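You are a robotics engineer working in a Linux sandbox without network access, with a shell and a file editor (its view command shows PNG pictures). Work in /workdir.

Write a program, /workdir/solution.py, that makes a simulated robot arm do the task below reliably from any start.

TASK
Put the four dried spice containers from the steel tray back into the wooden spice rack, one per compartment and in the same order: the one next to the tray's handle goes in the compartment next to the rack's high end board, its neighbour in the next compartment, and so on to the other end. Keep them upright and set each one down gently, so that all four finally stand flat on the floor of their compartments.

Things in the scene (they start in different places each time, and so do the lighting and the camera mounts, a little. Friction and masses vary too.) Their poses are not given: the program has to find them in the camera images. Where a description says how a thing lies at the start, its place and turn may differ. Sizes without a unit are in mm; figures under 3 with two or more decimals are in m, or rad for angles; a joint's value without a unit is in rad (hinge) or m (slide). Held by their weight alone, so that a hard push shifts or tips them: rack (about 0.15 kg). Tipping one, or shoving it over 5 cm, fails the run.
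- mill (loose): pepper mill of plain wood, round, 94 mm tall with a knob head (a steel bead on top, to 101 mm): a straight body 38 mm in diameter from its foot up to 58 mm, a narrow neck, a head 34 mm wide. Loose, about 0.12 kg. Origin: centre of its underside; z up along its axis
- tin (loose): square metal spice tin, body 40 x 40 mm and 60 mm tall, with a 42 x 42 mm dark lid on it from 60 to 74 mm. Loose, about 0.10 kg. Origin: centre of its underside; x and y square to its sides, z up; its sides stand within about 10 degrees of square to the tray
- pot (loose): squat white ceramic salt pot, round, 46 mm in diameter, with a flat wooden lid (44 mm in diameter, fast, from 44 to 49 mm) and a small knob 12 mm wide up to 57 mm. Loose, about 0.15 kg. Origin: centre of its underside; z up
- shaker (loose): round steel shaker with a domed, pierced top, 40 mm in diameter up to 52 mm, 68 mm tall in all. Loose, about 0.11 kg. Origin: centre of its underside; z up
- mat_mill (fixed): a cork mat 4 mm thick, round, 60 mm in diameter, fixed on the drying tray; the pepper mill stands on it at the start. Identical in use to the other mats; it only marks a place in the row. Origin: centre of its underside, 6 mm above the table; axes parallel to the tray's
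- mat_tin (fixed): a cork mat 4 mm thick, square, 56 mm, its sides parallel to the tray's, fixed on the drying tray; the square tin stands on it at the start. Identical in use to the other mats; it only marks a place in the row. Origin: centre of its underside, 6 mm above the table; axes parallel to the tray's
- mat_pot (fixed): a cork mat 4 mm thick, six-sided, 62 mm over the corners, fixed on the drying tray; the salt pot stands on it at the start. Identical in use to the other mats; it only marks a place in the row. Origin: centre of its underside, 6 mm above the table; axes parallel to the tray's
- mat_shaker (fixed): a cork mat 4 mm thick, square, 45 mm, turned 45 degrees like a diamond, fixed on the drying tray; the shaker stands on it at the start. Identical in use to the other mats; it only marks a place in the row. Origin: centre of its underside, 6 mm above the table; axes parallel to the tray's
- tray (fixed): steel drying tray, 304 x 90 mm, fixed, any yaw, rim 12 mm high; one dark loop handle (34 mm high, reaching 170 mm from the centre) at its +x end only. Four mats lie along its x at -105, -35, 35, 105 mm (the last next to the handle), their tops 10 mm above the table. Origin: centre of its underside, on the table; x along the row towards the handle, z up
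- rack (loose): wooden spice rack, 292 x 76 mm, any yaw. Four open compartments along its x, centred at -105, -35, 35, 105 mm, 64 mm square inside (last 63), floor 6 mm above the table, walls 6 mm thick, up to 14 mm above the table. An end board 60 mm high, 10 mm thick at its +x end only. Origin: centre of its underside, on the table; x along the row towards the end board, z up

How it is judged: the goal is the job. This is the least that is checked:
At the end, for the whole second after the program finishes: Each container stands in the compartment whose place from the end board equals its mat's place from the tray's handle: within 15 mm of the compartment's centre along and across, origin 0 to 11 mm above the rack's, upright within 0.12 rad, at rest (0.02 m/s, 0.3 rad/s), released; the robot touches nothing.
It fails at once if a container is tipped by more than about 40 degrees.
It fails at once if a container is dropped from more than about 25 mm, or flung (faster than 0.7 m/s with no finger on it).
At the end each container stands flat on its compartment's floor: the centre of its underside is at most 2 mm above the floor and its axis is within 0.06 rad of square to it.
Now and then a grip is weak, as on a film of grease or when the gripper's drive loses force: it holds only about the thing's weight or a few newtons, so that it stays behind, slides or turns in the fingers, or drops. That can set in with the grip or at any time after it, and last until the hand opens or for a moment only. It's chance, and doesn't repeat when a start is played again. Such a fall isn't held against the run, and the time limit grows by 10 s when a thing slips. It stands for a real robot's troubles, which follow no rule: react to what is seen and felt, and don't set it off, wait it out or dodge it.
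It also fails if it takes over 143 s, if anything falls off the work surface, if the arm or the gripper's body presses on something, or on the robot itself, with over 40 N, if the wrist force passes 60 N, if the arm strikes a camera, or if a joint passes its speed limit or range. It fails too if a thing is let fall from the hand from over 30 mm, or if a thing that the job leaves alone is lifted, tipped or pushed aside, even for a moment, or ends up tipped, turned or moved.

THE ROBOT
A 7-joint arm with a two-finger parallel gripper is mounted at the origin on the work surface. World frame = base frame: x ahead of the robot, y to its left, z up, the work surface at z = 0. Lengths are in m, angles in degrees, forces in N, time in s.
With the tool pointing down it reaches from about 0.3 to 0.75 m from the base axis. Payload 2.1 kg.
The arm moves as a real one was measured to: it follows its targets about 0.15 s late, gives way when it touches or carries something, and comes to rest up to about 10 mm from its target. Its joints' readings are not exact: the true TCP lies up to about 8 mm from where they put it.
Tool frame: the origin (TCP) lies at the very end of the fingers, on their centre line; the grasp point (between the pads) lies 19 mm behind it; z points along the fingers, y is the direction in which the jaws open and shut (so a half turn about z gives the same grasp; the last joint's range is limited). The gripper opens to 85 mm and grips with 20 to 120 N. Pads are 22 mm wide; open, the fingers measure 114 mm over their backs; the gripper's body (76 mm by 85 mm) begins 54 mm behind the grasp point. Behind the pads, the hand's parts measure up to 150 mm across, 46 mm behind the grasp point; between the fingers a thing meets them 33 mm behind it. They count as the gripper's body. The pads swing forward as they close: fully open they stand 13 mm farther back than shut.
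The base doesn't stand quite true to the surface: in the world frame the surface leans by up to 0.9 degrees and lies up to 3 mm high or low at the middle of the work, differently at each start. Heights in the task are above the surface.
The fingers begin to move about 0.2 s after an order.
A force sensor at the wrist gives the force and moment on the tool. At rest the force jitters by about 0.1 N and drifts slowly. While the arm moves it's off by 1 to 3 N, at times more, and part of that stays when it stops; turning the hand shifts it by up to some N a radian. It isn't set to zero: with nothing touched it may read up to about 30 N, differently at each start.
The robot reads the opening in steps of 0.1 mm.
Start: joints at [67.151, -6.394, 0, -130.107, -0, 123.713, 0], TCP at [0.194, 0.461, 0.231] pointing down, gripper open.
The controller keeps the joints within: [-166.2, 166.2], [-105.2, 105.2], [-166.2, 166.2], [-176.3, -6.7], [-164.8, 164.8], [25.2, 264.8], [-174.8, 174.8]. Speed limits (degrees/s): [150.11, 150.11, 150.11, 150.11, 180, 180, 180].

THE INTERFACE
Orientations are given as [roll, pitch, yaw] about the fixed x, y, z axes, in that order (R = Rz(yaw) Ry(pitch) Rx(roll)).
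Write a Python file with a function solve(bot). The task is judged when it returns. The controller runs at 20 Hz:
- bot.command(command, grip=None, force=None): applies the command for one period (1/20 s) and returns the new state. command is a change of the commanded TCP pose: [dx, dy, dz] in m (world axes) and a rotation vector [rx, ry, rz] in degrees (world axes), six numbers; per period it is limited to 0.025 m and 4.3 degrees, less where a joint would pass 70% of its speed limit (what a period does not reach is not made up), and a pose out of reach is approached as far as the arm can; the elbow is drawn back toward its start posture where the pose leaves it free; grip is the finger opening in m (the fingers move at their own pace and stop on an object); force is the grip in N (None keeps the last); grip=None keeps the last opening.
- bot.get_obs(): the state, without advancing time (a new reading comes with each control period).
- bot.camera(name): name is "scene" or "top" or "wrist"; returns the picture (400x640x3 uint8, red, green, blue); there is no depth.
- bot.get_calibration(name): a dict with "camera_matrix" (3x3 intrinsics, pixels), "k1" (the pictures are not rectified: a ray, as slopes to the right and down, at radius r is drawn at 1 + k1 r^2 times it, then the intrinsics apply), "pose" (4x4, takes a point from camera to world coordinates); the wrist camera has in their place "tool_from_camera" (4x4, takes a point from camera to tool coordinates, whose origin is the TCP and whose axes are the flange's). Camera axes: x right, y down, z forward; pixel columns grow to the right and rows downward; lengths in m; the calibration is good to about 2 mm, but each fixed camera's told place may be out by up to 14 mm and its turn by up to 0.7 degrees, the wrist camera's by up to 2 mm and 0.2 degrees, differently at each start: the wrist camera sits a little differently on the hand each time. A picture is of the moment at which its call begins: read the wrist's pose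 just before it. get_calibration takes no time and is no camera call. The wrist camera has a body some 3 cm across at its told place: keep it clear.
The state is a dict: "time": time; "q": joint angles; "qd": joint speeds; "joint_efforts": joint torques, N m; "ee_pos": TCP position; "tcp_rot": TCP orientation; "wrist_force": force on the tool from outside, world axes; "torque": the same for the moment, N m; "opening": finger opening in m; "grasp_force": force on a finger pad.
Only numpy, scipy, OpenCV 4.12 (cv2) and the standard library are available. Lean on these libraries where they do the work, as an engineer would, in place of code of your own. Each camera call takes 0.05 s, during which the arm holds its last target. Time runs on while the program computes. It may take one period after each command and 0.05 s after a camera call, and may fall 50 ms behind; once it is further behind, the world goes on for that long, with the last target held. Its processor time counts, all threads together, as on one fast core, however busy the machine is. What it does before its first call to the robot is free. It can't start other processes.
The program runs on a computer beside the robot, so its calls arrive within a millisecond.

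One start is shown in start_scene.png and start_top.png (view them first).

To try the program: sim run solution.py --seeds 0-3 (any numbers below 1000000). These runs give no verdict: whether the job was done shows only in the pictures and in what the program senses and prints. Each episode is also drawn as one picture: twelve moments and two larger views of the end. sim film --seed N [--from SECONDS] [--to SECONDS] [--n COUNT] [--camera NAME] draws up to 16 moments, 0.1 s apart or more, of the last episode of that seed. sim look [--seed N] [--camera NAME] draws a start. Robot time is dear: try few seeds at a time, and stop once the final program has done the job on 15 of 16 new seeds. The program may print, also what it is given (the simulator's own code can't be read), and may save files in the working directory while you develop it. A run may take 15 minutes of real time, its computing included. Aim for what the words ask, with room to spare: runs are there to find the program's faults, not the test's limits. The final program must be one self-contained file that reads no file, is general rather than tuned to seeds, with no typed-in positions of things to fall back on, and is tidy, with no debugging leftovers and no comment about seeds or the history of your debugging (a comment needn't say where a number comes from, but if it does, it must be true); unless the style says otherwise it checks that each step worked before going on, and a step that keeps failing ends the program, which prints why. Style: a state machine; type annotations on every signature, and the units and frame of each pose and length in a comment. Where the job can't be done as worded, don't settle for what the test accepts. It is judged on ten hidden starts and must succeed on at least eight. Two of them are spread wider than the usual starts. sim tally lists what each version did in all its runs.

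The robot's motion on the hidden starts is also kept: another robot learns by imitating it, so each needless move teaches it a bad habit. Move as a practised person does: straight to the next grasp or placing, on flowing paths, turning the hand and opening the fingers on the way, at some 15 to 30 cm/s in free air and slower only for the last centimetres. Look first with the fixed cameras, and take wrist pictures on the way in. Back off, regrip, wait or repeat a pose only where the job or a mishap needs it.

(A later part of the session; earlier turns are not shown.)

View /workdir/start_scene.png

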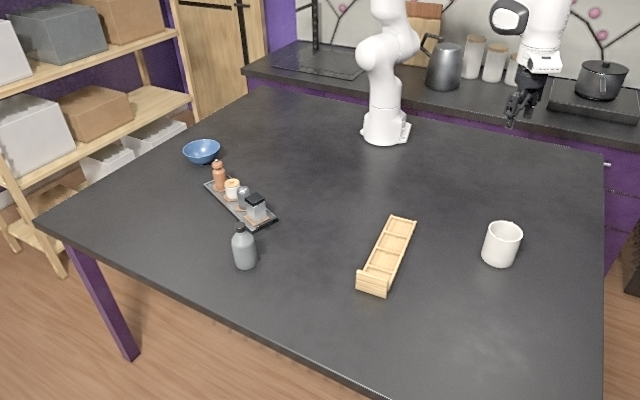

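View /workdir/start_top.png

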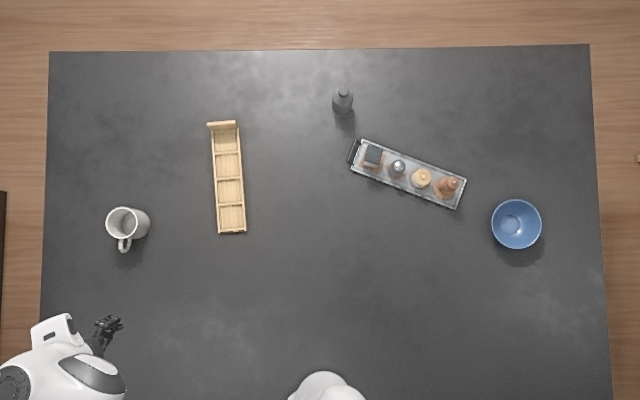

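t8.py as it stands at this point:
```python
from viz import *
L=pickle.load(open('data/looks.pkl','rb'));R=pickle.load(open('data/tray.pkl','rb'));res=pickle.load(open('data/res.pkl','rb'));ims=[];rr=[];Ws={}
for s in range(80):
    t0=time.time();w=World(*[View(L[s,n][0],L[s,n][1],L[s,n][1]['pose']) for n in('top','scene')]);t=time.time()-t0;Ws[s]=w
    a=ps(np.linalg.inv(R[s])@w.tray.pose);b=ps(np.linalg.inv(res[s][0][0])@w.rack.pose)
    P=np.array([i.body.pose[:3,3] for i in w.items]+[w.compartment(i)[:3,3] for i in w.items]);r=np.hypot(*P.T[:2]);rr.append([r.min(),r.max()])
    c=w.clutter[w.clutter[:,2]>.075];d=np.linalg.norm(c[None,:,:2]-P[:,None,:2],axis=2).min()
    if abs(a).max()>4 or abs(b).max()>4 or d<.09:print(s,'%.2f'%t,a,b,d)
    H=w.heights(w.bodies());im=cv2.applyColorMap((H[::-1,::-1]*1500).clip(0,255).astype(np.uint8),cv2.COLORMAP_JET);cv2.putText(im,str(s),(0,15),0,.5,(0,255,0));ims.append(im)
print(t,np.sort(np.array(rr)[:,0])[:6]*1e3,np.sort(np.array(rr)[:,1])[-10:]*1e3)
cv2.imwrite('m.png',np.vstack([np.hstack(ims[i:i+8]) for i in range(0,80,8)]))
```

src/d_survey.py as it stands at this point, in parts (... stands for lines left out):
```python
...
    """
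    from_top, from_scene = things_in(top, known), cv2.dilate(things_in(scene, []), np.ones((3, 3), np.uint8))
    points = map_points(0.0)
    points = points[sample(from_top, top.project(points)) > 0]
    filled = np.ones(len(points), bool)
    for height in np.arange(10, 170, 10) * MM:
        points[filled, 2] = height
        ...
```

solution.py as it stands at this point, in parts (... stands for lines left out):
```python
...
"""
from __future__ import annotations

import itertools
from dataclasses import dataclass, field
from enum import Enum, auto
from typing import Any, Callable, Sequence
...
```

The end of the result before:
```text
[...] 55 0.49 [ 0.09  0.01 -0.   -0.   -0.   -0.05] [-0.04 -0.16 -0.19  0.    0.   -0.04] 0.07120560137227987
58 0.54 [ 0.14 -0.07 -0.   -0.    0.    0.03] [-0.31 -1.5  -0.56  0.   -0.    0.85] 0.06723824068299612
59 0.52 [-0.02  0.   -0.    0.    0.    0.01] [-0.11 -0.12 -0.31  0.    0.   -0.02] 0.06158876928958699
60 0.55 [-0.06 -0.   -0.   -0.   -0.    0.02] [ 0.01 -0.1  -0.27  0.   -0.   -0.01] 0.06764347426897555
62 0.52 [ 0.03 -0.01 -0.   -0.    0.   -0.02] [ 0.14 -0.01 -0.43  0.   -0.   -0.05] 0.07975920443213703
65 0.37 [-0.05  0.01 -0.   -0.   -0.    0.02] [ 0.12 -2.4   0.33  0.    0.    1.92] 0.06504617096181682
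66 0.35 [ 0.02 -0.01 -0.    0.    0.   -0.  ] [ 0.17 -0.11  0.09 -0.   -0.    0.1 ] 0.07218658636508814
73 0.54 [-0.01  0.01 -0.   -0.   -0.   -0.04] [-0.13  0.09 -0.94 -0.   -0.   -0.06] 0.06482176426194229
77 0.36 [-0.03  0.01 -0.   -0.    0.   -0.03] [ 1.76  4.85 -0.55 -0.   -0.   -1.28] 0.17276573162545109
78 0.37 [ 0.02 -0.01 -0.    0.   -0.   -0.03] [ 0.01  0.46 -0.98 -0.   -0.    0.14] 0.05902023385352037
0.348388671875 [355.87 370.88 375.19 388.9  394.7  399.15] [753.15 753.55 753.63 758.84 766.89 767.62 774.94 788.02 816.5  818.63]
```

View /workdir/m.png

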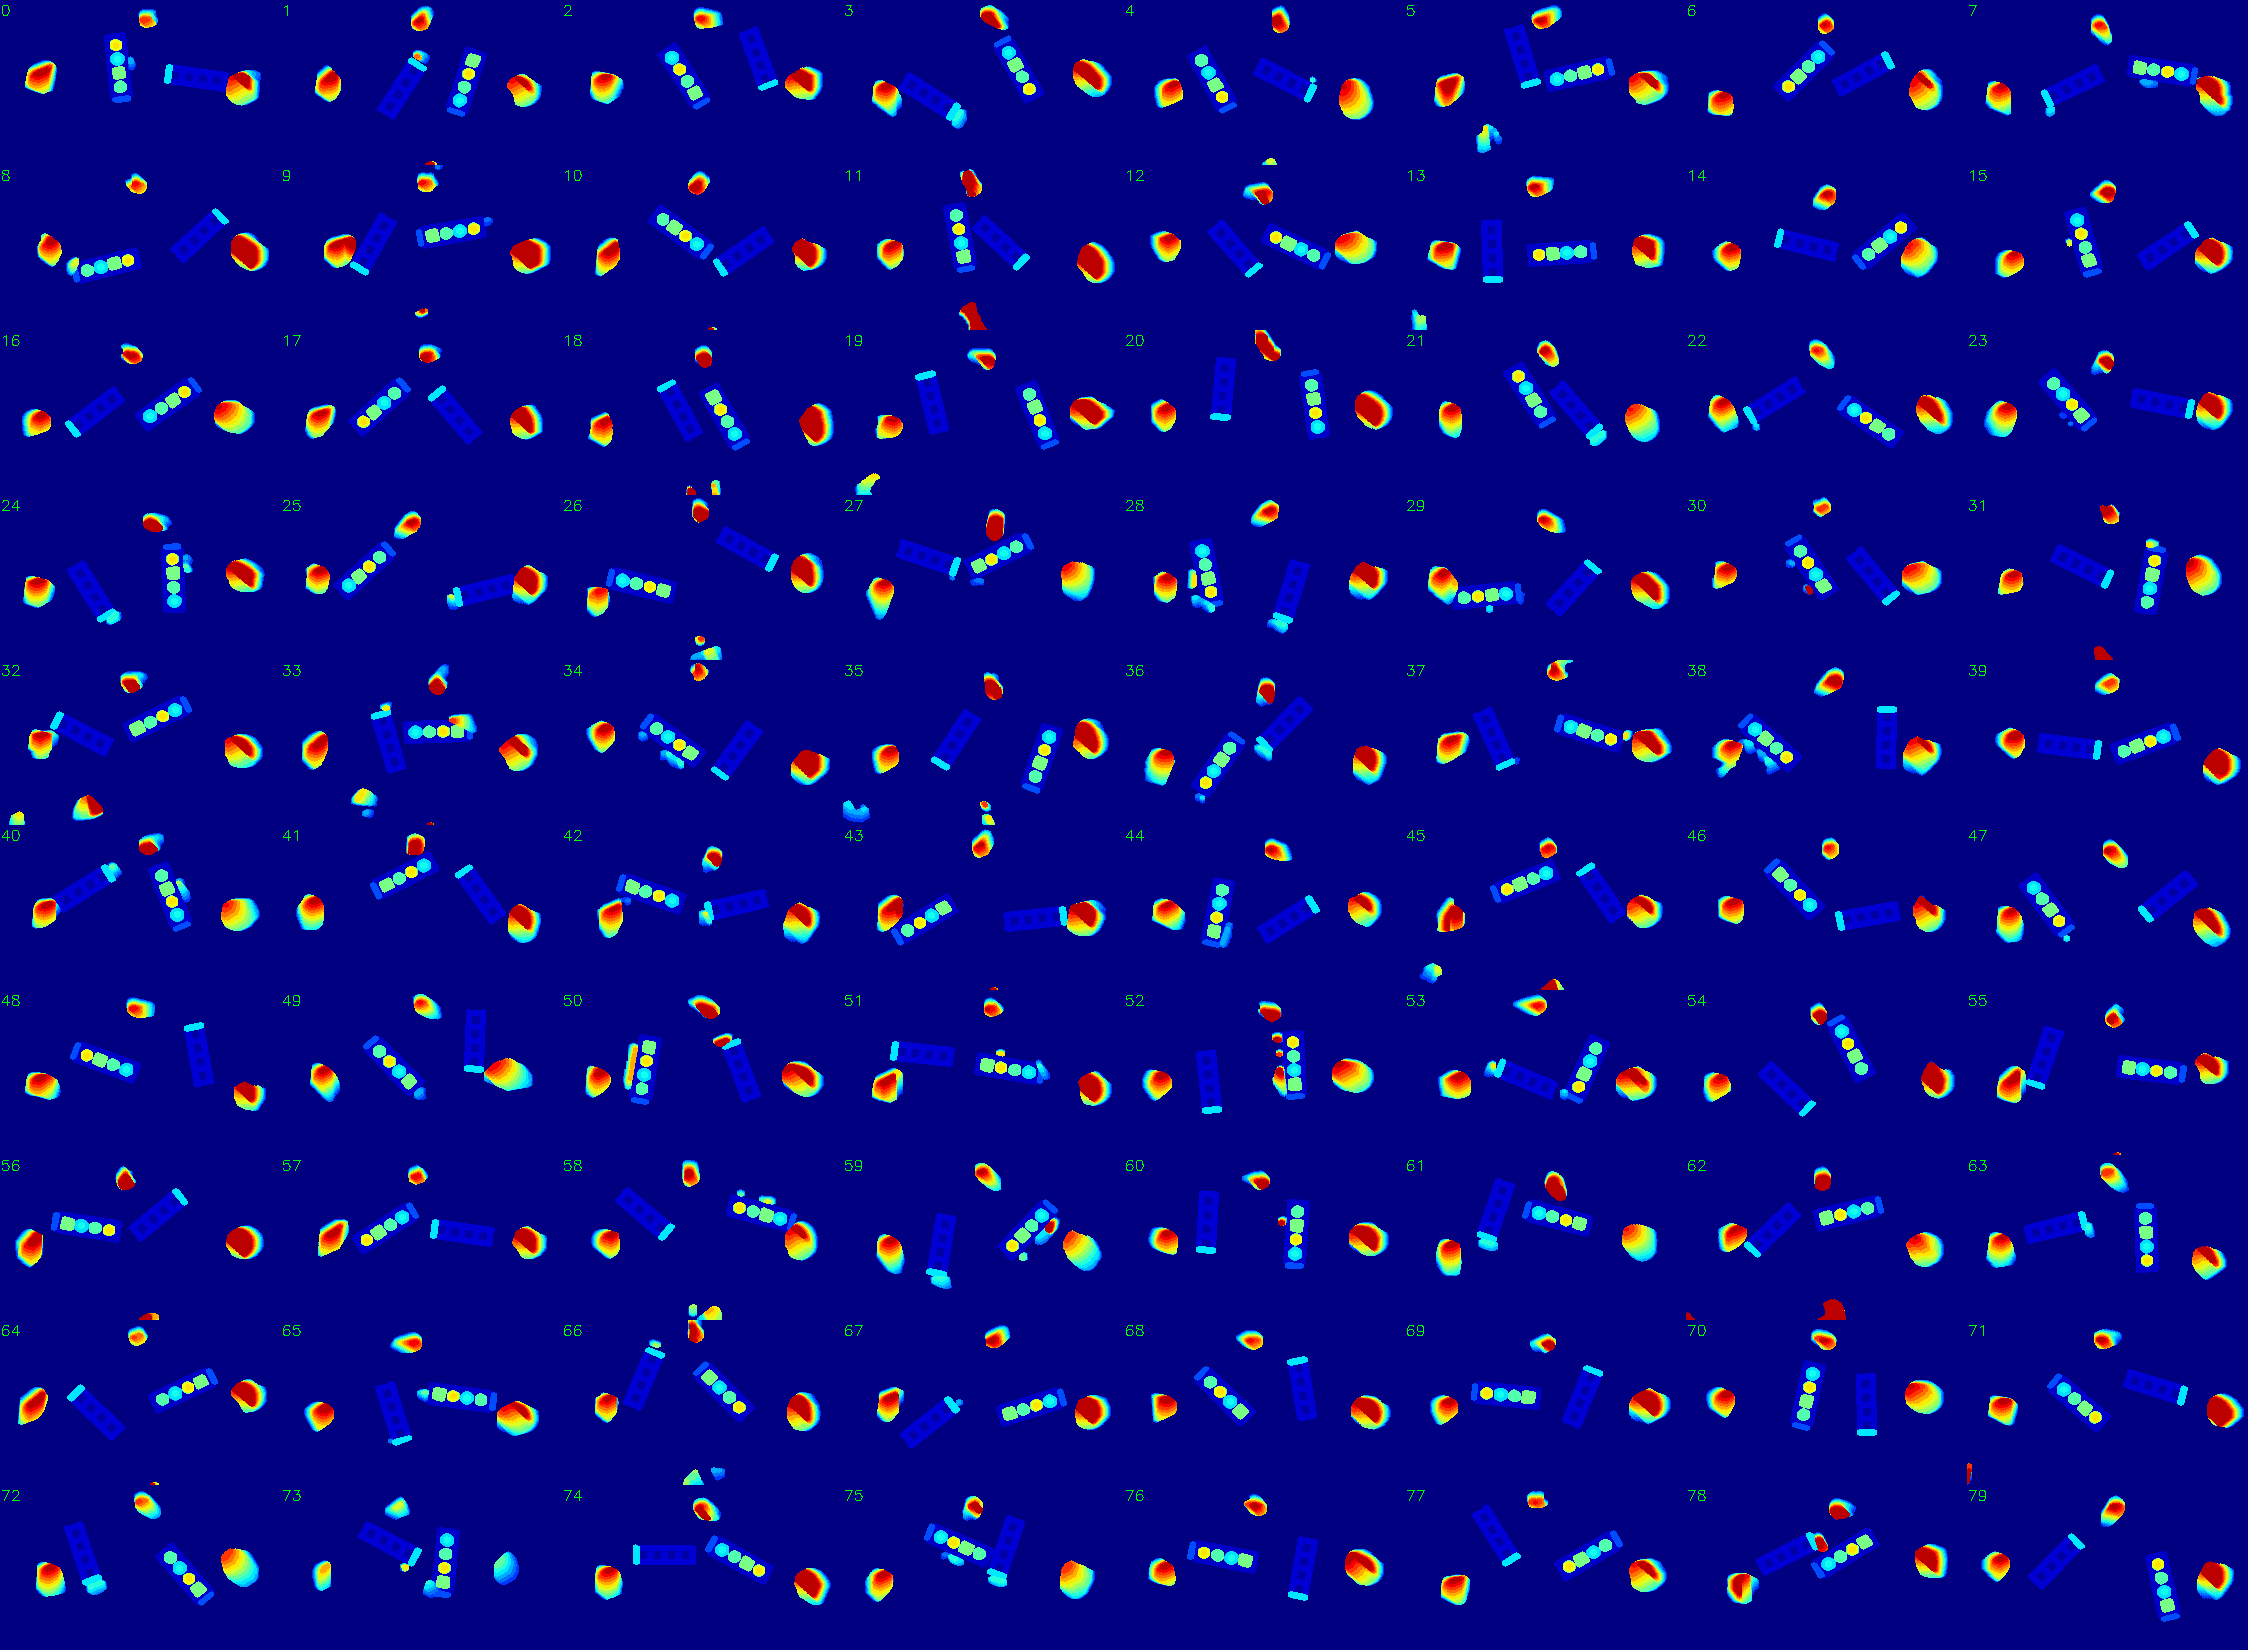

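```bash
cd /workdir; python3 - <<'E'
s=open('/workdir/src/d_survey.py').read()
s=s.replace('''    points = points[sample(from_top, top.project(points)) > 0]
''','''    covered = sample(from_top, top.project(points))
    # Narrow patches are the shadows of the known bodies.
    points = points[cv2.morphologyEx(covered, cv2.MORPH_OPEN, cv2.getStructuringElement(cv2.MORPH_ELLIPSE, (9, 9))) > 0]
''')
open('/workdir/src/d_survey.py','w').write(s)
E
python3 t8.py | tail -12
cat > src/e_motion.py <<'E'
# ---------------------------------------------------------------------------- motion
# A "stance" is the TCP's pose in the world as [x, y, z, roll, pitch, yaw] (m, rad), with roll counted
# from pointing down and yaw not wrapped, so that stances can be blended linearly.

PERIOD = 0.05  # s
POINT_DOWN = np.diag([1.0, -1.0, -1.0, 1.0])  # pose of a tool that points down, in an upright frame
TRAVEL_SPEED, RISE_SPEED, SINK_SPEED = 0.28, 0.20, 0.16  # m/s
TURN_SPEED = 65 * DEG  # rad/s
TRAVEL_RAMP, RISE_RAMP, SINK_RAMP = 0.55, 0.35, 0.60  # s taken to reach, and to lose, those speeds
HEADROOM = 16 * MM  # between anything that moves and what it passes over


def pose_from(stance: Array) -> Array:
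    """World pose of the tool at a stance."""
    pose = make_pose(stance[:3])
    pose[:3, :3] = Rotation.from_euler("xyz", stance[3:]).as_matrix()
    return pose @ POINT_DOWN


def stance_from(pose: Array, near: float) -> Array:
    """Stance of a world pose of the tool, with the yaw closest to `near` (rad)."""
    roll, pitch, yaw = Rotation.from_matrix((pose @ POINT_DOWN)[:3, :3]).as_euler("xyz")
    return np.r_[pose[:3, 3], roll, pitch, near + wrap(yaw - near)]


def strain(stances: Array) -> Array:
    """Cost (s) of stances that nearly stretch the arm, crowd its base or use up its last joint."""
    x, y, z, _, pitch, yaw = np.moveaxis(stances, -1, 0)
    back = 0.28 * np.sin(pitch)  # the wrist is 0.28 m behind the TCP, the shoulder 0.333 m above the base
    radius = np.hypot(x + back * np.cos(yaw), y + back * np.sin(yaw))
    stretch = np.hypot(radius - 0.088, z + 0.28 * np.cos(pitch) - 0.333)
    twist = np.abs(np.arctan2(y, x) - yaw)
    return (150 * np.maximum(stretch - 0.69, 0) + 100 * np.maximum(0.32 - radius, 0)
            + 200 * np.maximum(twist - 145 * DEG, 0))


def ease(time: Array | float, span: float, ramp: float) -> Array:
    """Progress from 0 to 1 in `span` + `ramp` seconds, at a steady rate between two smooth ramps."""
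    def ramped(t: Array | float) -> Array:
        rising = np.clip(t, 0, ramp)
        return rising / 2 - ramp * np.sin(np.pi * rising / ramp) / (2 * np.pi) + np.maximum(t - ramp, 0)
    return (ramped(time) - ramped(time - span)) / span


def time_of(progress: Array, span: float, ramp: float) -> Array:
    """When (s) `ease` reaches each progress."""
    times = np.linspace(0, span + ramp, 40)
    return np.interp(progress, ease(times, span, ramp), times)


def hand_points(opening: float) -> Array:
    """Points (tool frame, m) on the fingers, the gripper and the wrist camera at an opening (m)."""
    half = opening / 2 / MM
    return np.vstack([box((-11, 11), (-half - 14, -half, half, half + 14), [0]),
                      box((-18, 18), (-half - 26, half + 26), [-32]), box((-15, 15), (-72, 72), [-58]),
                      box([0], (-10, 10), [-52]), box((-38, 0, 38), (-42, 0, 42), [-73]),
                      box((-98, -65), (-18, 18), [-124]), box((-55, 55), (-55, 55), [-175])])


def load_points(kind: Kind, in_hand: Array) -> Array:
    """Points (tool frame, m) around a container whose pose in the tool frame is `in_hand`."""
    radius, levels = kind.width / 2 / MM, (0, kind.height / MM)
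    if kind.square:
        return transform(in_hand, box((-radius, 0, radius), (-radius, 0, radius), levels))
    return transform(in_hand, lathe([(radius, z) for z in levels], 10))


class Move:
    """One flowing move: rise, travel along a curve while turning, and sink, all overlapping in time."""

    def __init__(self, path: Array, floor: Array) -> None:
        """`path` holds stances from start to goal; `floor` the lowest z (world, m) allowed at each."""
        self.path = path
        turns = np.abs(np.diff(path[:, 3:], axis=0)).max(axis=1)
        steps = np.maximum(np.linalg.norm(np.diff(path[:, :2], axis=0), axis=1) / TRAVEL_SPEED, turns / TURN_SPEED)
        elapsed = np.r_[0, np.cumsum(steps + 1e-4)]
        self.shares = elapsed / elapsed[-1]
        first, last = path[0, 2], path[-1, 2]
        self.top = max(first, last, floor.max()) + 0.5 * MM  # world z, m
        self.travel = (max(elapsed[-1], 0.2), TRAVEL_RAMP)
        self.rise = (max((self.top - first) / RISE_SPEED, 0.15), RISE_RAMP)
        self.sink = (max((self.top - last) / SINK_SPEED, 0.15), SINK_RAMP)
        passing = time_of(self.shares, *self.travel)
        risen = time_of((floor - first) / (self.top - first), *self.rise)
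        sunk = time_of((self.top - floor) / (self.top - last), *self.sink)
        self.travel_start = np.max((risen - passing)[floor > first], initial=0.0)  # s
        arrived = self.travel_start + sum(self.travel)  # s
        self.sink_start = np.max((self.travel_start + passing - sunk)[floor > last],
                                 initial=max(sum(self.rise) - RISE_RAMP, arrived - sum(self.sink)))  # s
        self.duration = max(self.sink_start + sum(self.sink), sum(self.rise))  # s

    def progress(self, time: float) -> float:
        """Share of the travel done at a time (s)."""
        return float(ease(time - self.travel_start, *self.travel))

    def stance(self, time: float) -> Array:
        """The stance at a time (s)."""
        share = self.progress(time)
        stance = np.array([np.interp(share, self.shares, column) for column in self.path.T])
        first, last = self.path[0, 2], self.path[-1, 2]
        stance[2] = (first + (self.top - first) * ease(time, *self.rise)
                     + (last - self.top) * ease(time - self.sink_start, *self.sink))
        return stance


def plan_move(start: Array, goal: Array, points: Array, heights: Array, height_cost: float = 0.0) -> tuple[Move, float]:
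    """The quickest move between stances that keeps `points` (tool frame, m) above a height map, and its cost.

    It may leave and arrive sideways, to go round a neighbour. `height_cost` is in seconds per metre of lift.
    """
    u = ((1 - np.cos(np.linspace(0, np.pi, 41))) / 2)[:, None]
    straight = start + (goal - start) * u
    reach = points @ (Rotation.from_euler("xyz", straight[:, 3:]).as_matrix() @ POINT_DOWN[:3, :3]).transpose(0, 2, 1)
    sides = [np.array([-np.sin(end[5]), np.cos(end[5]), 0, 0, 0, 0]) for end in (start, goal)]
    bows = (0.0, -0.06, 0.06, -0.13, 0.13) if np.linalg.norm(goal[:2] - start[:2]) > 0.08 else (0.0,)
    best = None
    for leave, arrive in itertools.product(bows, bows):
        path = straight + 3 * u * (1 - u) * ((1 - u) * leave * sides[0] + u * arrive * sides[1])
        floor = np.max(heights[map_cells(path[:, None, :3] + reach)] - reach[..., 2], axis=1) + HEADROOM
        for end in (start, goal):  # straight up from the start and down to the goal is known to be free
            floor[np.abs((path - end) * [1, 1, 0, 0.05, 0.05, 0.05]).max(axis=1) < 2 * MM] = -1.0
        move = Move(path, floor)
        cost = (move.duration + height_cost * (move.top - start[2]) + 2.0 * (abs(leave) + abs(arrive))
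                + strain(path).max())
        if best is None or cost < best[1]:
            best = (move, cost)
    return best


class Arm:
    """Leads the arm along a series of stances, cancelling the offset that friction and load leave."""

    def __init__(self, bot: Any) -> None:
        self.bot = bot
        self.state = bot.get_obs()
        self.target = stance_from(self.pose, np.radians(self.state["q"][0] - self.state["q"][6]))  # wanted stance
        self.sent = self.target.copy()  # commanded stance
        self.offset = np.zeros(6)  # by which the arm misses its command
        self.model = np.array([self.sent, np.zeros(6)])  # stance and rate of an arm that only lags

    @property
    def pose(self) -> Array:
        """Measured pose of the tool in the world."""
        pose = make_pose(self.state["ee_pos"])
        pose[:3, :3] = Rotation.from_euler("xyz", self.state["tcp_rot"], degrees=True).as_matrix()
        return pose

    @property
    def stance(self) -> Array:
        """Measured stance."""
        return stance_from(self.pose, self.target[5])

    def read(self) -> None:
        """Take the latest state, and run the lag model on to its time."""
        before, self.state = self.state["time"], self.bot.get_obs()
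        for _ in range(round((self.state["time"] - before) / 0.01)):
            self.model[1] += 0.01 * (self.sent - self.model[0] - 0.17 * self.model[1]) / 0.009
            self.model[0] += 0.01 * self.model[1]

    def step(self, target: Array, grip: float | None = None, adapt: Array | float = 1.0) -> None:
        """Head for a stance for one period. `adapt` is 0 for coordinates in which the hand touches something."""
        self.read()
        self.target = target
        self.offset += 0.25 * adapt * (self.stance - self.model[0] - self.offset)
        change = target - self.offset - self.sent
        change[:3] *= min(1.0, 0.024 / (np.linalg.norm(change[:3]) + 1e-9))
        change[3:] *= min(1.0, 4.2 * DEG / (np.linalg.norm(change[3:]) + 1e-9))
        turn = pose_from(self.sent + change)[:3, :3] @ pose_from(self.sent)[:3, :3].T
        self.sent = self.sent + change
        self.bot.command([*change[:3], *Rotation.from_matrix(turn).as_rotvec(degrees=True)], grip, GRIP_FORCE)
        self.read()

    def look(self, camera: str) -> View:
        """Take a picture."""
        calibration = self.bot.get_calibration(camera)
        self.read()
        pose = self.pose @ calibration["tool_from_camera"] if camera == "wrist" else np.asarray(calibration["pose"])
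        return View(self.bot.camera(camera), calibration, pose)

    def parts(self) -> list[Body]:
        """The parts of the hand that hide things from the wrist camera."""
        finger = make_pose([0, self.state["opening"] / 2, 0])
        return [Body(PALM, self.pose), Body(FINGER, self.pose @ finger),
                Body(FINGER, turned(self.pose, np.pi) @ finger)]


E
cat > src/f_job.py <<'E'
# ---------------------------------------------------------------------------- the job

GRIP_FORCE = 40.0  # N
FINGER_ROOM = 24 * MM  # opening beyond a container's width
HOVER = 5 * MM  # above the expected floor, where the set-down slows to a creep
CREEP_SPEED = 0.02  # m/s
TOUCH_FORCE = 2.5  # N
CARRY_HEIGHT_COST = 15.0  # s/m: containers are carried low where there is a way round
LOOK_INTERVAL = 0.35  # s between wrist pictures
MAX_TRIES = 4  # per container


class State(Enum):
    CHOOSE = auto()
    APPROACH = auto()
    GRASP = auto()
    CARRY = auto()
    SET_DOWN = auto()
    RELEASE = auto()
    RETREAT = auto()
    DONE = auto()


@dataclass
class Transfer:
    """How one container is taken and where it goes."""
    item: Item
    grasp: Array  # pose of the tool in the container's frame
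    pick: Array  # stance at the grasp
    place: Array  # stance at the set-down


def grasp_pose(kind: Kind, turn: float, lean: float) -> Array:
    """Pose of the tool in a container's frame, turned about its axis and leaning about the jaws' (rad)."""
    return pose_from(np.array([0, 0, kind.grip_height + 19 * MM, 0, lean, turn])) @ make_pose([0, 0, 19 * MM])


class Job:
    """The state machine. Each state's method does its step, checks it and returns the next state."""

    def __init__(self, bot: Any) -> None:
        self.arm = Arm(bot)
        self.world = World(self.arm.look("top"), self.arm.look("scene"))
        self.hand = Body(PALM, self.arm.pose)  # parent of the container being held
        self.sighted: set[Body] = set()  # bodies that the wrist camera has found
        self.unchecked: Item | None = None  # set down, but not yet seen standing in its place
        self.queue = self.best_order()
        self.transfer: Transfer | None = None

    def run(self) -> None:
        """Go through the states until the job is done."""
        steps = {State.CHOOSE: self.choose, State.APPROACH: self.approach, State.GRASP: self.grasp,
                 State.CARRY: self.carry, State.SET_DOWN: self.set_down, State.RELEASE: self.release,
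                 State.RETREAT: self.retreat}
        state = State.CHOOSE
        while state is not State.DONE:
            state = steps[state]()

    # ---- planning

    def plan_transfer(self, item: Item, stance: Array) -> Transfer:
        """The grasp, with the jaws across both rows, that takes least turning and strain from a stance."""
        options = []
        for turn, flip, lean in itertools.product((0, np.pi), (0, np.pi), np.array([0, -4, 4, -8, 8]) * DEG):
            grasp = grasp_pose(item.kind, turn, lean)
            near = stance_from(item.body.pose @ grasp, stance[5])
            place = stance_from(turned(self.world.compartment(item), flip) @ grasp, near[5])
            for winding in np.outer([0, -1, 1], [0, 0, 0, 0, 0, 2 * np.pi]):
                cost = ((abs(near[5] + winding[5] - stance[5]) + 3 * abs(place[5] - near[5])) / TURN_SPEED
                        + 8 * abs(lean) + 4 * strain(np.array([near, place]) + winding).sum())
                options.append((cost, Transfer(item, grasp, near + winding, place + winding)))
        return min(options, key=lambda option: option[0])[1]

    def best_order(self) -> list[Item]:
        """The order in which least has to be lifted over other containers."""
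        world, items = self.world, self.world.items
        plans = {item: self.plan_transfer(item, self.arm.target) for item in items}
        fixed = world.heights([world.tray, world.rack])
        standing = {(item, moved): world.heights([Body(item.kind.shape, world.compartment(item)) if moved else item.body])
                    for item in items for moved in (False, True)}

        @functools.cache
        def carry_cost(item: Item, before: frozenset[Item]) -> float:
            heights = np.max([fixed] + [standing[other, other in before] for other in items if other is not item], 0)
            plan = plans[item]
            points = np.vstack([hand_points(item.kind.width), load_points(item.kind, np.linalg.inv(plan.grasp))])
            return plan_move(plan.pick, plan.place, points, heights, CARRY_HEIGHT_COST, (0.0, -0.1, 0.1))[1]

        def cost(order: Sequence[Item]) -> float:
            starts = [self.arm.target] + [plans[item].place for item in order]
            return sum(carry_cost(item, frozenset(order[:i]))
                       + np.linalg.norm(plans[item].pick[:2] - starts[i][:2]) / TRAVEL_SPEED
                       for i, item in enumerate(order))

        return list(min(itertools.permutations(items), key=cost))

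    # ---- seeing

    def others(self, body: Body) -> list[Body]:
        """What may hide a body from the wrist camera."""
        return self.arm.parts() + [item.body for item in self.world.items if item.body is not body]

    def wrist_view(self) -> View:
        """A wrist picture, with the hand's pose brought up to its moment."""
        view = self.arm.look("wrist")
        self.hand.local = self.arm.pose
        return view

    def see_fixture(self, view: View, fixture: Body) -> bool:
        """Correct the pose of the tray or rack from a wrist picture, if it shows enough of it."""
        others, known = self.others(fixture), fixture in self.sighted
        pose, _ = search(view, fixture.shape, [fixture.pose], others, (10 if known else 33) * MM)
        fit = refine(view, fixture.shape, pose, others, spread_of(3, 2, 0.3, 0.5) if known else spread_of(5, 6, 0.7, 1.5))
        if fit.count < (90 if known else 220) or fit.support < 0.62:
            return False
        if not self.sighted:  # the top camera's error is much the same for everything it saw
            shift = fit.pose[:3, 3] - fixture.pose[:3, 3]
            self.world.clutter += shift
            for body in (self.world.tray, self.world.rack):
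                body.local = make_pose(shift) @ body.local
        fixture.local = fit.pose
        self.sighted.add(fixture)
        return True

    def see_item(self, view: View, item: Item) -> bool:
        """Correct a standing container's place from a wrist picture, if it shows it."""
        body, square = item.body, item.kind.square
        others = self.others(body)
        turns = (-8, -4, 0, 4, 8) if square and body not in self.sighted else (0,)
        pose, _ = search(view, body.shape, [turned(body.pose, turn * DEG) for turn in turns], others, 7 * MM)
        fit = refine(view, body.shape, pose, others, spread_of(2, 0, 0, 4 if square else 0), (2.0, 1.4))
        if fit.count < 35 or fit.support < 0.5:
            return False
        body.put(fit.pose, body.parent)
        self.sighted.add(body)
        return True

    def see_load(self, view: View, item: Item) -> bool:
        """Correct the held container's pose in the hand from a wrist picture."""
        body = item.body
        axes = np.kron(np.eye(2), self.hand.pose[:3, :3])
        spread = axes @ np.diag([1.5 * MM, 0.7 * MM, 3 * MM, 0.3 * DEG, 1.5 * DEG, 0])
        fit = refine(view, body.shape, body.pose, self.arm.parts(), spread, (4.0, 2.0))
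        if fit.support < 0.4:
            return False
        return True

    def check_placed(self, view: View) -> None:
        """See whether the container last set down stands within its compartment."""
        item = self.unchecked
        self.see_fixture(view, self.world.rack)
        if self.see_item(view, item):
            miss = (np.linalg.inv(self.world.compartment(item)) @ item.body.pose)[:2, 3]
            item.done = np.abs(miss).max() < 32 * MM - item.kind.width / 2
            self.unchecked = None

    # ---- moving

    def follow(self, move: Move, goal: Callable[[], Array], watch: Callable[[float], bool],
               grip: Callable[[float], float], end: float) -> bool:
        """Make a move up to the time `end` (s), bending it towards `goal()` as the pictures correct that.

        `watch` gets the move's time in every period and stops the move by returning False.
        """
        self.arm.read()
        began, correction, time = self.arm.state["time"], np.zeros((2, 6)), 0.0
        while time < end:
            self.arm.read()
            time = min(self.arm.state["time"] - began + PERIOD, time + 2 * PERIOD)
            began = self.arm.state["time"] + PERIOD - time
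            correction += 0.5 * (np.array([goal() - move.path[-1], correction[0]]) - correction)
            self.arm.step(move.stance(time) + move.progress(time) * correction[1], grip(time))
            if not watch(time):
                return False
        return True

    def look_due(self) -> bool:
        """Whether it is time for the next wrist picture."""
        return self.arm.state["time"] >= self.last_look + LOOK_INTERVAL - 1e-3

    # ---- states

    def choose(self) -> State:
        waiting = [item for item in self.queue if not item.done and item is not self.unchecked]
        if not waiting:
            return State.RETREAT
        item = waiting[0]
        item.tries += 1
        if item.tries > MAX_TRIES:
            raise Failure(f"the {item.kind.name} is not in its compartment after {MAX_TRIES} tries")
        self.transfer = self.plan_transfer(item, self.arm.target)
        return State.APPROACH

    def approach(self) -> State:
        arm, transfer = self.arm, self.transfer
        item, opening = transfer.item, transfer.item.kind.width + FINGER_ROOM
        move, _ = plan_move(arm.target, transfer.pick, hand_points(opening), self.world.heights(self.world.bodies()))
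        sightings, last = 0, 0.0

        def goal() -> Array:
            return stance_from(item.body.pose @ transfer.grasp, transfer.pick[5])

        def watch(time: float) -> bool:
            nonlocal sightings, last
            if time < last + LOOK_INTERVAL - 1e-3:
                return True
            if self.unchecked and move.progress(time) < 0.2:
                last = time
                self.check_placed(self.wrist_view())
            elif np.linalg.norm(arm.stance[:2] - transfer.pick[:2]) < 0.2 and time < move.duration - 0.3:
                last = time
                view = self.wrist_view()
                sightings += self.see_fixture(view, item.body.parent) and self.see_item(view, item)
            return True

        self.follow(move, goal, watch, lambda time: opening if time > move.travel_start else None, move.duration)
        if not sightings:
            raise Failure("not seen")
        return State.GRASP

    def grasp(self) -> State:
        arm, item = self.arm, self.transfer.item
        for _ in range(30):
            arm.step(arm.target, 0.0, adapt=float(arm.state["opening"] > item.kind.width + 12 * MM))
            if arm.state["grasp_force"] > 0.5 * GRIP_FORCE:
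                break
        if abs(arm.state["opening"] - item.kind.width) > 6 * MM:
            raise Failure("missed")
        self.hand.local = arm.pose
        item.body.put(item.body.pose, self.hand)
        centre = transform(item.body.local, np.array([0, 0, item.kind.grip_height + 19 * MM]))
        item.body.local[1, 3] -= centre[1]
        return State.CARRY

    def place_stance(self) -> Array:
        """The stance that stands the held container in the middle of its compartment."""
        item, yaw = self.transfer.item, self.transfer.place[5]
        floor = self.world.compartment(item)
        in_container = np.linalg.inv(item.body.local)
        row = yaw_of(floor) + np.pi * round((yaw - yaw_of(floor)) / np.pi)
        return stance_from(turned(floor, row - yaw_of(floor) - yaw_of(in_container)) @ in_container, yaw)

    def carry(self) -> State:
        arm, item = self.arm, self.transfer.item
        points = np.vstack([hand_points(item.kind.width), load_points(item.kind, item.body.local)])
        heights = self.world.heights([body for body in self.world.bodies() if body is not item.body])

        def goal() -> Array:
            return self.place_stance() + [0, 0, HOVER, 0, 0, 0]

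        move, _ = plan_move(arm.target, goal(), points, heights, CARRY_HEIGHT_COST)
        last = 0.0

        def watch(time: float) -> bool:
            nonlocal last
            if time >= last + LOOK_INTERVAL - 1e-3:
                last = time
                view = self.wrist_view()
                self.see_load(view, item)
                if np.linalg.norm(arm.stance[:2] - move.path[-1, :2]) < 0.2:
                    self.see_fixture(view, self.world.rack)
            return arm.state["opening"] > item.kind.width - 10 * MM

        if not self.follow(move, goal, watch, lambda time: None, move.duration - 0.15):
            for _ in range(20):
                arm.step(arm.target + [0, 0, 0.003, 0, 0, 0]); self.wrist_view()
            raise Failure("lost")
        return State.SET_DOWN

    def set_down(self) -> State:
        arm = self.arm
        goal, forces = self.place_stance(), []
        while arm.target[2] > goal[2] - 12 * MM:
            target = arm.target + 0.3 * (goal - arm.target)
            target[2] = arm.target[2] - CREEP_SPEED * PERIOD
            arm.step(target, adapt=np.array([1, 1, 0, 1, 1, 1]))
            forces.append(arm.state["wrist_force"][2])
            if len(forces) > 4 and min(forces[-2:]) > np.median(forces[:-2]) + TOUCH_FORCE:
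                break
        return State.RELEASE

    def release(self) -> State:
        arm, item = self.arm, self.transfer.item
        self.hand.local = arm.pose
        held = np.linalg.inv(self.world.rack.pose) @ item.body.pose
        item.body.put(self.world.rack.pose @ make_pose([*held[:2, 3], RACK_FLOOR], yaw_of(held)), self.world.rack)
        rest = np.r_[arm.target[:2], arm.stance[2] - 1 * MM, arm.target[3:]]
        for _ in range(20):
            arm.step(rest, item.kind.width + FINGER_ROOM, adapt=0.0)
            if arm.state["opening"] > item.kind.width + 4 * MM:
                break
        self.unchecked = item
        return State.CHOOSE

    def retreat(self) -> State:
        arm = self.arm
        goal = arm.target.copy()
        goal[2] = 0.13
        move = Move(np.array([arm.target, goal]), np.full(2, -1.0))
        self.follow(move, lambda: goal, lambda time: True, lambda time: None, sum(move.rise) + 0.1)
        self.check_placed(self.wrist_view())
        return State.DONE


def solve(bot: Any) -> None:
    """Do the job, or print why it had to be given up."""
    cv2.setNumThreads(1)
    try:
        Job(bot).run()
    except Failure as failure:
        print(f"Stopped: {failure}")
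    else:
        print("All four containers stand in the rack.")
E
python3 - <<'E'
s=open('/workdir/src/e_motion.py').read()
s=s.replace("height_cost: float = 0.0) -> tuple[Move, float]:","height_cost: float = 0.0,\n              bows: Sequence[float] = (0.0, -0.06, 0.06, -0.13, 0.13)) -> tuple[Move, float]:")
s=s.replace("    bows = (0.0, -0.06, 0.06, -0.13, 0.13) if np.linalg.norm(goal[:2] - start[:2]) > 0.08 else (0.0,)\n","")
s=s.replace("It may leave and arrive sideways, to go round a neighbour. `height_cost` is in seconds per metre of lift.","To go round a neighbour, either end may bow along the jaws by one of `bows` (m).\n    `height_cost` is in seconds per metre of lift.")
open('/workdir/src/e_motion.py','w').write(s)
s=open('/workdir/src/a_head.py').read()
s=s.replace("import itertools","import functools\nimport itertools").replace("dataclass, field","dataclass")
open('/workdir/src/a_head.py','w').write(s)
E
cat > devtail.py <<'E'


# ======== development wrapper: records and traces, never part of solution.py
import pickle as _pk, time as _tm, os as _os
np.set_printoptions(precision=1,suppress=True,linewidth=200)
_L=dict(obs=[],pics=[],ev=[],cal={});_J=[None]
def _ps(T): return np.r_[T[:3,3]*1e3,Rotation.from_matrix(T[:3,:3]).as_euler('xyz',degrees=True)]
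class _Bot:
    def __init__(s,b):s.b=b
    def get_obs(s):return s.b.get_obs()
    def get_calibration(s,n):c=s.b.get_calibration(n);_L['cal'][n]=c;return c
    def command(s,c,g=None,f=None):
        if '_fault' in globals():g,f=_fault(_J[0],g,f)
        o=s.b.command(c,g,f);a=_J[0].arm;_L['obs'].append((o,a.target.copy(),a.offset.copy(),g));return o
    def camera(s,n):
        o=s.b.get_obs();i=s.b.camera(n);j=_J[0]
        _L['pics'].append((n,o,i,[(b.pose.copy()) for b in j.world.bodies()] if j else None));return i
def _ev(*a):_L['ev'].append(' '.join(str(x) for x in ('%.2f'%_J[0].arm.state['time'] if _J[0] else '',)+a))
_ref=refine;_last=[None]
def refine(*a,**k):f=_ref(*a,**k);_last[0]=f;return f
def _trace(n):
    g=getattr(Job,n)
    def w(s,*a,**k):
        _J[0]=s;_last[0]=None;t0=_tm.process_time();r=g(s,*a,**k);f=_last[0];dt='%dms'%((_tm.process_time()-t0)*1e3)
        if n.startswith('see_'):
            b=a[1] if isinstance(a[1],Body) else a[1].body;P=np.linalg.inv(b.parent.pose) if b.parent else np.eye(4)
            _ev('   ',n,getattr(getattr(a[1],'kind',0),'name','rack' if b is s.world.rack else 'tray'),r,*(('%.2f'%f.support,f.count,_ps(P@f.pose)) if f else ()),dt)
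        else:
            t=s.transfer;it=t.item
            _ev(n,'->',r.name,it.kind.name,it.slot,'miss',(s.arm.stance-s.arm.target)*[1e3,1e3,1e3,57,57,57],'op %.1f'%(s.arm.state['opening']*1e3),'local',_ps(it.body.local),'inrack',_ps(np.linalg.inv(s.world.compartment(it))@it.body.local if 0 else np.linalg.inv(s.world.compartment(it))@(s.arm.pose@it.body.local if it.body.parent is s.hand else it.body.pose)) if n in('set_down','carry') else '')
        return r
    setattr(Job,n,w)
for _n in [n for n in dir(Job) if n.startswith('see_') or n.upper() in State.__members__]:_trace(_n)
_solve=solve
def solve(bot):
    try:_solve(_Bot(bot))
    finally:
        j=_J[0];k=len(_os.listdir('/workdir/runs'))
        if j:
            _L['order']=[i.kind.name for i in j.world.items]
            print([(i.kind.name,i.tries,bool(i.done),_ps(np.linalg.inv(j.world.compartment(i))@i.body.pose)[:2].round(1).tolist()) for i in j.world.items],'t=%.1f'%j.arm.state['time'])
        n='/workdir/runs/%03d_%d.pkl'%(k,_os.getpid()%1000*1000+int(_tm.time()*1000)%1000);_pk.dump(_L,open(n,'wb'));print(n)
E
cat > mk.sh <<'E'
cd /workdir; cat src/*.py > solution.py; cat solution.py devtail.py > dev.py; mkdir -p runs
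E
cat > ev.py <<'E'
import pickle,sys,glob
L=pickle.load(open(glob.glob('/workdir/runs/%s*'%sys.argv[1])[0],'rb'));print('\n'.join(L['ev']))
E
sh mk.sh; sim run dev.py --seeds 0; python3 ev.py 000
```

```text
40 0.35 [-0.03  0.07 -0.   -0.   -0.   -0.06] [-0.2  -1.2   1.49  0.    0.    0.09] 0.06681226328221564
41 0.31 [-0.06 -0.01 -0.    0.   -0.   -0.02] [-1.37 -0.13 -0.97  0.   -0.   -0.01] 0.07209863571995943
43 0.34 [ 0.02  0.   -0.    0.    0.   -0.02] [ 0.15 -0.13 -1.14 -0.    0.   -0.06] 0.07189854282946079
45 0.39 [-0.01  0.01 -0.    0.    0.   -0.02] [ 0.25 -0.09 -0.22  0.   -0.   -0.05] 0.0830001846972628
49 0.56 [-0. -0. -0. -0. -0. -0.] [ 0.01 -0.14 -0.49 -0.   -0.    0.03] 0.08421451589139663
50 0.48 [-0.    0.05 -0.    0.   -0.    0.08] [ 0.16  0.2  -0.38  0.    0.    0.08] 0.06392019399489166
52 0.53 [-0.06 -0.01 -0.   -0.   -0.    0.05] [-0.01 -0.02 -0.43  0.    0.    0.08] 0.05732337464727936
55 0.53 [ 0.09  0.01 -0.   -0.   -0.   -0.05] [-0.04 -0.16 -0.19  0.    0.   -0.04] 0.07120560137227987
58 0.33 [ 0.14 -0.07 -0.   -0.    0.    0.03] [-0.31 -1.5  -0.56  0.   -0.    0.85] 0.08210110449573495
62 0.39 [ 0.03 -0.01 -0.   -0.    0.   -0.02] [ 0.14 -0.01 -0.43  0.   -0.   -0.05] 0.07975920443213703
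77 0.34 [-0.03  0.01 -0.   -0.    0.   -0.03] [ 1.76  4.85 -0.55 -0.   -0.   -1.28] 0.17276573162545109
0.366851806640625 [355.87 370.88 375.19 388.9  394.7  399.15] [753.15 753.55 753.63 758.84 766.89 767.62 774.94 788.02 816.5  818.63]
seed 0: ran (29.21 s, 0.46 s of it while the program computed)
  peaks (forces smoothed over 0.04 s; joint_speed as a share of its limit): {'wrist_N': 12.74, 'joint_speed': 0.59}
  printed:
    All four containers stand in the rack.
    [('mill', 1, True, [1.0, -0.3]), ('pot', 1, True, [0.0, -0.1]), ('tin', 1, True, [-0.5, -0.6]), ('shaker', 1, True, [-0.3, -2.4])] t=27.8
    /workdir/runs/000_737409.pkl
seed 0 drawn, picture: /workdir/pics/film_4_0.png
1 run
0.12 choose -> APPROACH pot 1 miss [ 0.1  0.   0.   0.  -0.  -0. ] op 85.4 local [-35.   0.  10.   0.   0.   0.] inrack 
2.20     see_fixture tray True 0.80 331 [ 597.6  111.     8.6    0.8    0.5 -174.8] 24ms
2.20     see_item pot False 0.00 8 [-35.   0.  10.  -0.   0.  -0.] 0ms
2.55     see_fixture tray True 0.93 443 [ 597.3  112.7    9.6    0.8    0.6 -174.6] 23ms
2.55     see_item pot False 1.00 19 [-37.1  -0.9  10.    0.    0.   -0. ] 8ms
2.90     see_fixture tray True 0.90 367 [ 597.4  113.8    9.5    0.8    0.5 -174.6] 16ms
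2.90     see_item pot True 0.65 129 [-34.8  -1.2  10.   -0.    0.   -0. ] 4ms
3.50 approach -> GRASP pot 1 miss [ 3.3  3.6  1.3  0.3  0.  -0.1] op 70.0 local [-34.8  -1.2  10.   -0.    0.   -0. ] inrack 
3.90 grasp -> CARRY pot 1 miss [ 3.9  3.8  0.3  0.8 -0.  -0.1] op 44.7 local [  -4.2    0.5   17.2 -179.2    0.   179.9] inrack 
4.25     see_load pot True 0.75 102 [  -3.1   -0.9   18.3 -179.3   -1.8  179.9] 4ms
4.60     see_load pot True 0.64 101 [  -2.9   -1.    18.4 -179.3   -1.9  179.9] 4ms
4.95     see_load pot True 0.70 101 [  -2.6   -1.1   18.5 -179.3   -2.2  179.9] 8ms
5.30     see_load pot True 0.65 101 [  -3.3   -1.    18.3 -179.2   -1.2  179.9] 4ms
5.30     see_fixture rack True 0.88 230 [ 535.2 -278.2    6.7    0.1    0.2   82.1] 20ms
5.65     see_load pot True 0.81 101 [  -2.6   -0.7   19.  -179.1   -1.2  179.9] 8ms
5.65     see_fixture rack True 0.92 221 [ 535.2 -279.5    5.9    0.2    0.4   82. ] 19ms
6.00     see_load pot True 0.75 101 [  -2.4   -0.7   18.7 -179.2   -1.5  179.9] 8ms
6.00     see_fixture rack True 0.86 183 [ 535.4 -279.8    5.7    0.3    0.4   82. ] 24ms
6.25 carry -> SET_DOWN pot 1 miss [ 2.   6.2 -3.4  0.1 -0.6  1.9] op 44.7 local [  -4.2    0.5   17.2 -179.2    0.   179.9] inrack [   6.6   -1.2    2.2   -0.     0.6 -178.1]
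6.75 set_down -> RELEASE pot 1 miss [ 2.9 -0.5  4.8 -0.1 -0.2  0.8] op 44.7 local [  -4.2    0.5   17.2 -179.2    0.   179.9] inrack [  -0.1   -3.     0.3    0.1    0.2 -179.1]
7.00 release -> CHOOSE pot 1 miss [ 2.4 -0.6  0.7  0.1 -0.   0.3] op 50.5 local [ -35.1   -3.     6.     0.     0.  -179.1] inrack 
7.00 choose -> APPROACH tin 2 miss [ 2.4 -0.6  0.7  0.1 -0.   0.3] op 50.5 local [35.  0. 10.  0.  0.  0.] inrack 
7.35     see_fixture rack True 0.78 251 [ 535.9 -279.8    4.9    0.3    0.2   82.1] 24ms
7.35     see_item pot True 0.69 127 [ -35.    -0.1    6.     0.     0.  -179.1] 11ms
8.50     see_fixture tray False 0.72 61 [ 597.8  115.6    9.8    0.8    0.5 -174.5] 8ms
8.85     see_fixture tray True 0.82 311 [ 598.5  111.     8.3    0.7    0.5 -174.5] 28ms
8.85     see_item tin False 0.00 8 [35.  0. 10.  0.  0. -8.] 3ms
9.20     see_fixture tray True 0.87 418 [ 598.1  112.4    9.7    0.5    0.5 -174.6] 16ms
9.20     see_item tin True 0.78 120 [36.  -0.7 10.  -0.   0.   4.4] 11ms
9.55     see_fixture tray True 0.89 353 [ 598.2  113.     9.6    0.5    0.4 -174.5] 28ms
9.55     see_item tin True 0.69 131 [36.2 -0.4 10.   0.  -0.   2.9] 11ms
10.05 approach -> GRASP tin 2 miss [ 1.5 -0.9 -4.9 -0.1  0.2 -0.1] op 66.0 local [36.2 -0.4 10.   0.  -0.   2.9] inrack 
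10.45 grasp -> CARRY tin 2 miss [ 5.4  0.5 -0.4 -0.1 -0.5  0.1] op 41.5 local [  -5.7   -0.1   29.6  179.9    0.5 -179.8] inrack 
10.80     see_load tin True 0.87 105 [  -4.9   -1.4   34.2  179.9    1.1 -179.8] 7ms
11.15     see_load tin True 0.90 105 [  -4.8   -1.3   34.4  180.     1.1 -179.8] 4ms
11.50     see_load tin True 0.90 105 [  -3.8   -1.1   35.5 -180.     0.8 -179.8] 4ms
11.85     see_load tin True 0.82 105 [  -3.7   -1.4   34.2  179.9    0.3 -179.8] 4ms
11.85     see_fixture rack True 0.88 229 [ 535.1 -279.     7.1    0.2    0.2   82.1] 12ms
12.20     see_load tin True 0.87 105 [  -4.6   -1.4   33.2  180.     0.6 -179.8] 4ms
12.20     see_fixture rack True 0.85 176 [ 535.3 -279.8    7.6    0.3    0.2   82. ] 16ms
12.55     see_load tin True 0.90 105 [  -4.8   -1.5   33.   179.9    0.7 -179.8] 8ms
12.55     see_fixture rack True 0.78 162 [ 535.5 -279.8    5.9    0.2    0.1   82. ] 23ms
12.65 carry -> SET_DOWN tin 2 miss [-0.5  9.1  0.   1.3 -0.4  2. ] op 41.5 local [  -5.7   -0.1   29.6  179.9    0.5 -179.8] inrack [   9.1    2.5    7.1   -1.4    0.4 -178.2]
13.20 set_down -> RELEASE tin 2 miss [ 2.4 -0.9  4.9 -0.  -0.2  0.8] op 41.5 local [  -5.7   -0.1   29.6  179.9    0.5 -179.8] inrack [  -0.4   -2.6    1.     0.     0.2 -179.4]
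13.45 release -> CHOOSE tin 2 miss [ 2.7 -0.9  0.8 -0.1 -0.2  0.5] op 47.3 local [  34.6   -2.6    6.     0.     0.  -179.4] inrack 
13.45 choose -> APPROACH shaker 3 miss [ 2.7 -0.9  0.8 -0.1 -0.2  0.5] op 47.3 local [105.   0.  10.   0.   0.   0.] inrack 
13.80     see_fixture rack True 0.77 220 [ 535.8 -279.2    5.6    0.2    0.1   82. ] 24ms
13.80     see_item tin True 0.56 133 [  34.5   -0.6    6.     0.    -0.  -176.6] 11ms
14.80     see_fixture tray False 0.00 2 [ 598.2  113.     9.6    0.5    0.4 -174.5] 0ms
15.15     see_fixture tray True 0.86 228 [ 598.3  110.6    8.3    0.4    0.5 -174.5] 16ms
15.15     see_item shaker False 0.00 3 [105.  -0.  10.   0.   0.   0.] 0ms
15.50     see_fixture tray True 0.80 338 [ 598.1  112.     9.3    0.4    0.5 -174.6] 28ms
15.50     see_item shaker True 0.70 50 [108.5  -1.1  10.    0.    0.    0. ] 8ms
15.85     see_fixture tray True 0.82 336 [ 597.7  112.4    9.6    0.4    0.4 -174.6] 24ms
15.85     see_item shaker True 0.72 54 [108.8  -1.3  10.    0.    0.    0. ] 3ms
16.40 approach -> GRASP shaker 3 miss [-1.2  1.  -5.6  0.3 -0.1 -0.7] op 64.0 local [108.8  -1.3  10.    0.    0.    0. ] inrack 
16.80 grasp -> CARRY shaker 3 miss [ 8.3  2.1 -0.9  0.2 -1.  -0.5] op 38.8 local [  -8.8    0.1   19.9 -179.8    1.   179.5] inrack 
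17.15     see_load shaker True 0.95 39 [  -8.    -1.1   21.  -179.7    1.3  179.5] 8ms
17.50     see_load shaker True 0.82 39 [  -7.7   -1.2   21.2 -179.8    1.1  179.5] 7ms
17.85     see_load shaker True 0.75 36 [  -7.5   -1.    21.9 -179.8    1.3  179.5] 4ms
17.85     see_fixture rack True 0.78 195 [ 535.2 -277.9    7.7   -0.1    0.1   82. ] 8ms
18.20     see_load shaker True 0.97 36 [  -7.6   -1.2   22.3 -179.7    1.   179.5] 4ms
18.20     see_fixture rack True 0.87 195 [ 535.2 -278.8    6.7   -0.3    0.1   82.1] 16ms
18.55     see_load shaker True 0.86 37 [  -7.6   -1.2   22.3 -179.7    1.1  179.5] 7ms
18.55     see_fixture rack True 0.83 217 [ 535.4 -279.2    6.9   -0.2    0.    82. ] 16ms
18.90     see_load shaker True 0.77 39 [  -7.5   -1.1   22.3 -179.7    1.   179.5] 4ms
18.90     see_fixture rack True 0.80 154 [ 535.1 -279.6    6.5   -0.3    0.    81.9] 11ms
19.20 carry -> SET_DOWN shaker 3 miss [-1.6  1.   1.6  1.2 -0.2  0.8] op 38.8 local [  -8.8    0.1   19.9 -179.8    1.   179.5] inrack [   0.9    2.     7.2   -1.2    0.2 -178.7]
19.60 set_down -> RELEASE shaker 3 miss [ 3.4  0.1  3.2 -0.1 -0.1  0.6] op 38.8 local [  -8.8    0.1   19.9 -179.8    1.   179.5] inrack [   0.7   -3.5    0.8    0.1    0.1 -178.9]
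19.85 release -> CHOOSE shaker 3 miss [ 3.1 -0.   0.6 -0.2 -0.1  0.5] op 44.8 local [ 105.7   -3.5    6.     0.     0.  -178.9] inrack 
19.85 choose -> APPROACH mill 0 miss [ 3.1 -0.   0.6 -0.2 -0.1  0.5] op 44.8 local [-105.    0.   10.    0.    0.    0.] inrack 
20.20     see_fixture rack True 0.77 90 [ 535.6 -277.8    6.4   -0.4   -0.    82.1] 12ms
20.20     see_item shaker True 0.72 54 [ 104.7   -2.4    6.     0.     0.  -178.9] 4ms
21.05     see_fixture tray True 0.77 295 [ 599.   110.5    6.5    0.3    0.5 -174.5] 15ms
21.05     see_item mill False 0.86 14 [-102.     3.4   10.     0.     0.     0. ] 4ms
21.40     see_fixture tray True 0.90 414 [ 598.7  111.7    7.2    0.1    0.5 -174.5] 36ms
21.40     see_item mill True 0.77 48 [-101.     2.2   10.    -0.     0.     0. ] 7ms
21.75     see_fixture tray True 0.93 307 [ 597.9  112.9    9.3    0.     0.5 -174.7] 20ms
21.75     see_item mill True 0.76 123 [-100.8    3.2   10.    -0.     0.     0. ] 12ms
22.10     see_fixture tray True 0.93 272 [ 597.7  113.5    9.8   -0.     0.5 -174.8] 20ms
22.10     see_item mill True 0.70 123 [-100.5    3.3   10.    -0.     0.     0. ] 8ms
22.55 approach -> GRASP mill 0 miss [ 1.2 -0.9 -2.1 -0.3  0.5 -1.3] op 62.0 local [-100.5    3.3   10.    -0.     0.     0. ] inrack 
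22.95 grasp -> CARRY mill 0 miss [ 4.1  0.5  0.  -0.2 -0.2 -0.3] op 35.9 local [ -4.4  -0.2  45.9 179.8   0.2 179.7] inrack 
23.30     see_load mill True 0.75 102 [  -3.5   -1.4   47.9 -179.9    0.3  179.7] 8ms
23.65     see_load mill True 0.79 105 [ -3.   -1.6  47.6 179.9  -0.1 179.7] 8ms
24.00     see_load mill True 0.82 105 [ -3.1  -1.6  47.4 180.    0.  179.7] 4ms
24.35     see_load mill True 0.77 105 [ -3.1  -1.6  47.3 179.9  -0.1 179.7] 4ms
24.70     see_load mill True 0.75 105 [  -3.2   -1.4   47.3 -180.     0.1  179.7] 4ms
24.70     see_fixture rack True 0.94 229 [ 535.6 -280.1    7.6   -0.3    0.    82. ] 15ms
25.05     see_load mill True 0.64 104 [  -2.9   -1.2   47.6 -179.8    0.2  179.7] 4ms
25.05     see_fixture rack True 0.92 248 [ 535.4 -281.2    7.6   -0.3    0.1   82. ] 24ms
25.40     see_load mill True 0.77 104 [  -2.7   -1.2   47.8 -179.9    0.1  179.7] 7ms
25.40     see_fixture rack True 0.82 187 [ 535.9 -281.     6.8   -0.3    0.1   81.9] 15ms
25.75     see_load mill True 0.72 103 [  -3.    -1.3   47.9 -179.8    0.4  179.7] 8ms
25.75     see_fixture rack True 0.83 133 [ 536.2 -281.2    5.9   -0.3    0.    81.9] 12ms
25.75 carry -> SET_DOWN mill 0 miss [ 5.6  6.   1.5  0.4 -0.4  1.7] op 35.8 local [ -4.4  -0.2  45.9 179.8   0.2 179.7] inrack [   7.2   -4.1    8.5   -0.5    0.3 -178. ]
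26.65 set_down -> RELEASE mill 0 miss [ 0.7  0.8  9.9 -0.1 -0.1  0.1] op 35.8 local [ -4.4  -0.2  45.9 179.8   0.2 179.7] inrack [   0.9   -0.7   -0.1    0.1    0.1 -179.6]
26.95 release -> CHOOSE mill 0 miss [ 1.   0.2  1.2 -0.2 -0.  -0.1] op 49.1 local [-104.1   -0.7    6.     0.     0.  -179.6] inrack 
26.95 choose -> RETREAT mill 0 miss [ 1.   0.2  1.2 -0.2 -0.  -0.1] op 49.1 local [-104.1   -0.7    6.     0.     0.  -179.6] inrack 
27.80     see_fixture rack True 0.89 333 [ 535.5 -281.6    4.9   -0.4    0.2   81.9] 24ms
27.80     see_item mill True 0.83 122 [-104.    -0.3    6.     0.     0.  -179.6] 7ms
27.80 retreat -> DONE mill 0 miss [-0.2  2.9 12.4 -0.5 -0.6 -0.2] op 62.0 local [-104.    -0.3    6.     0.     0.  -179.6] inrack
```

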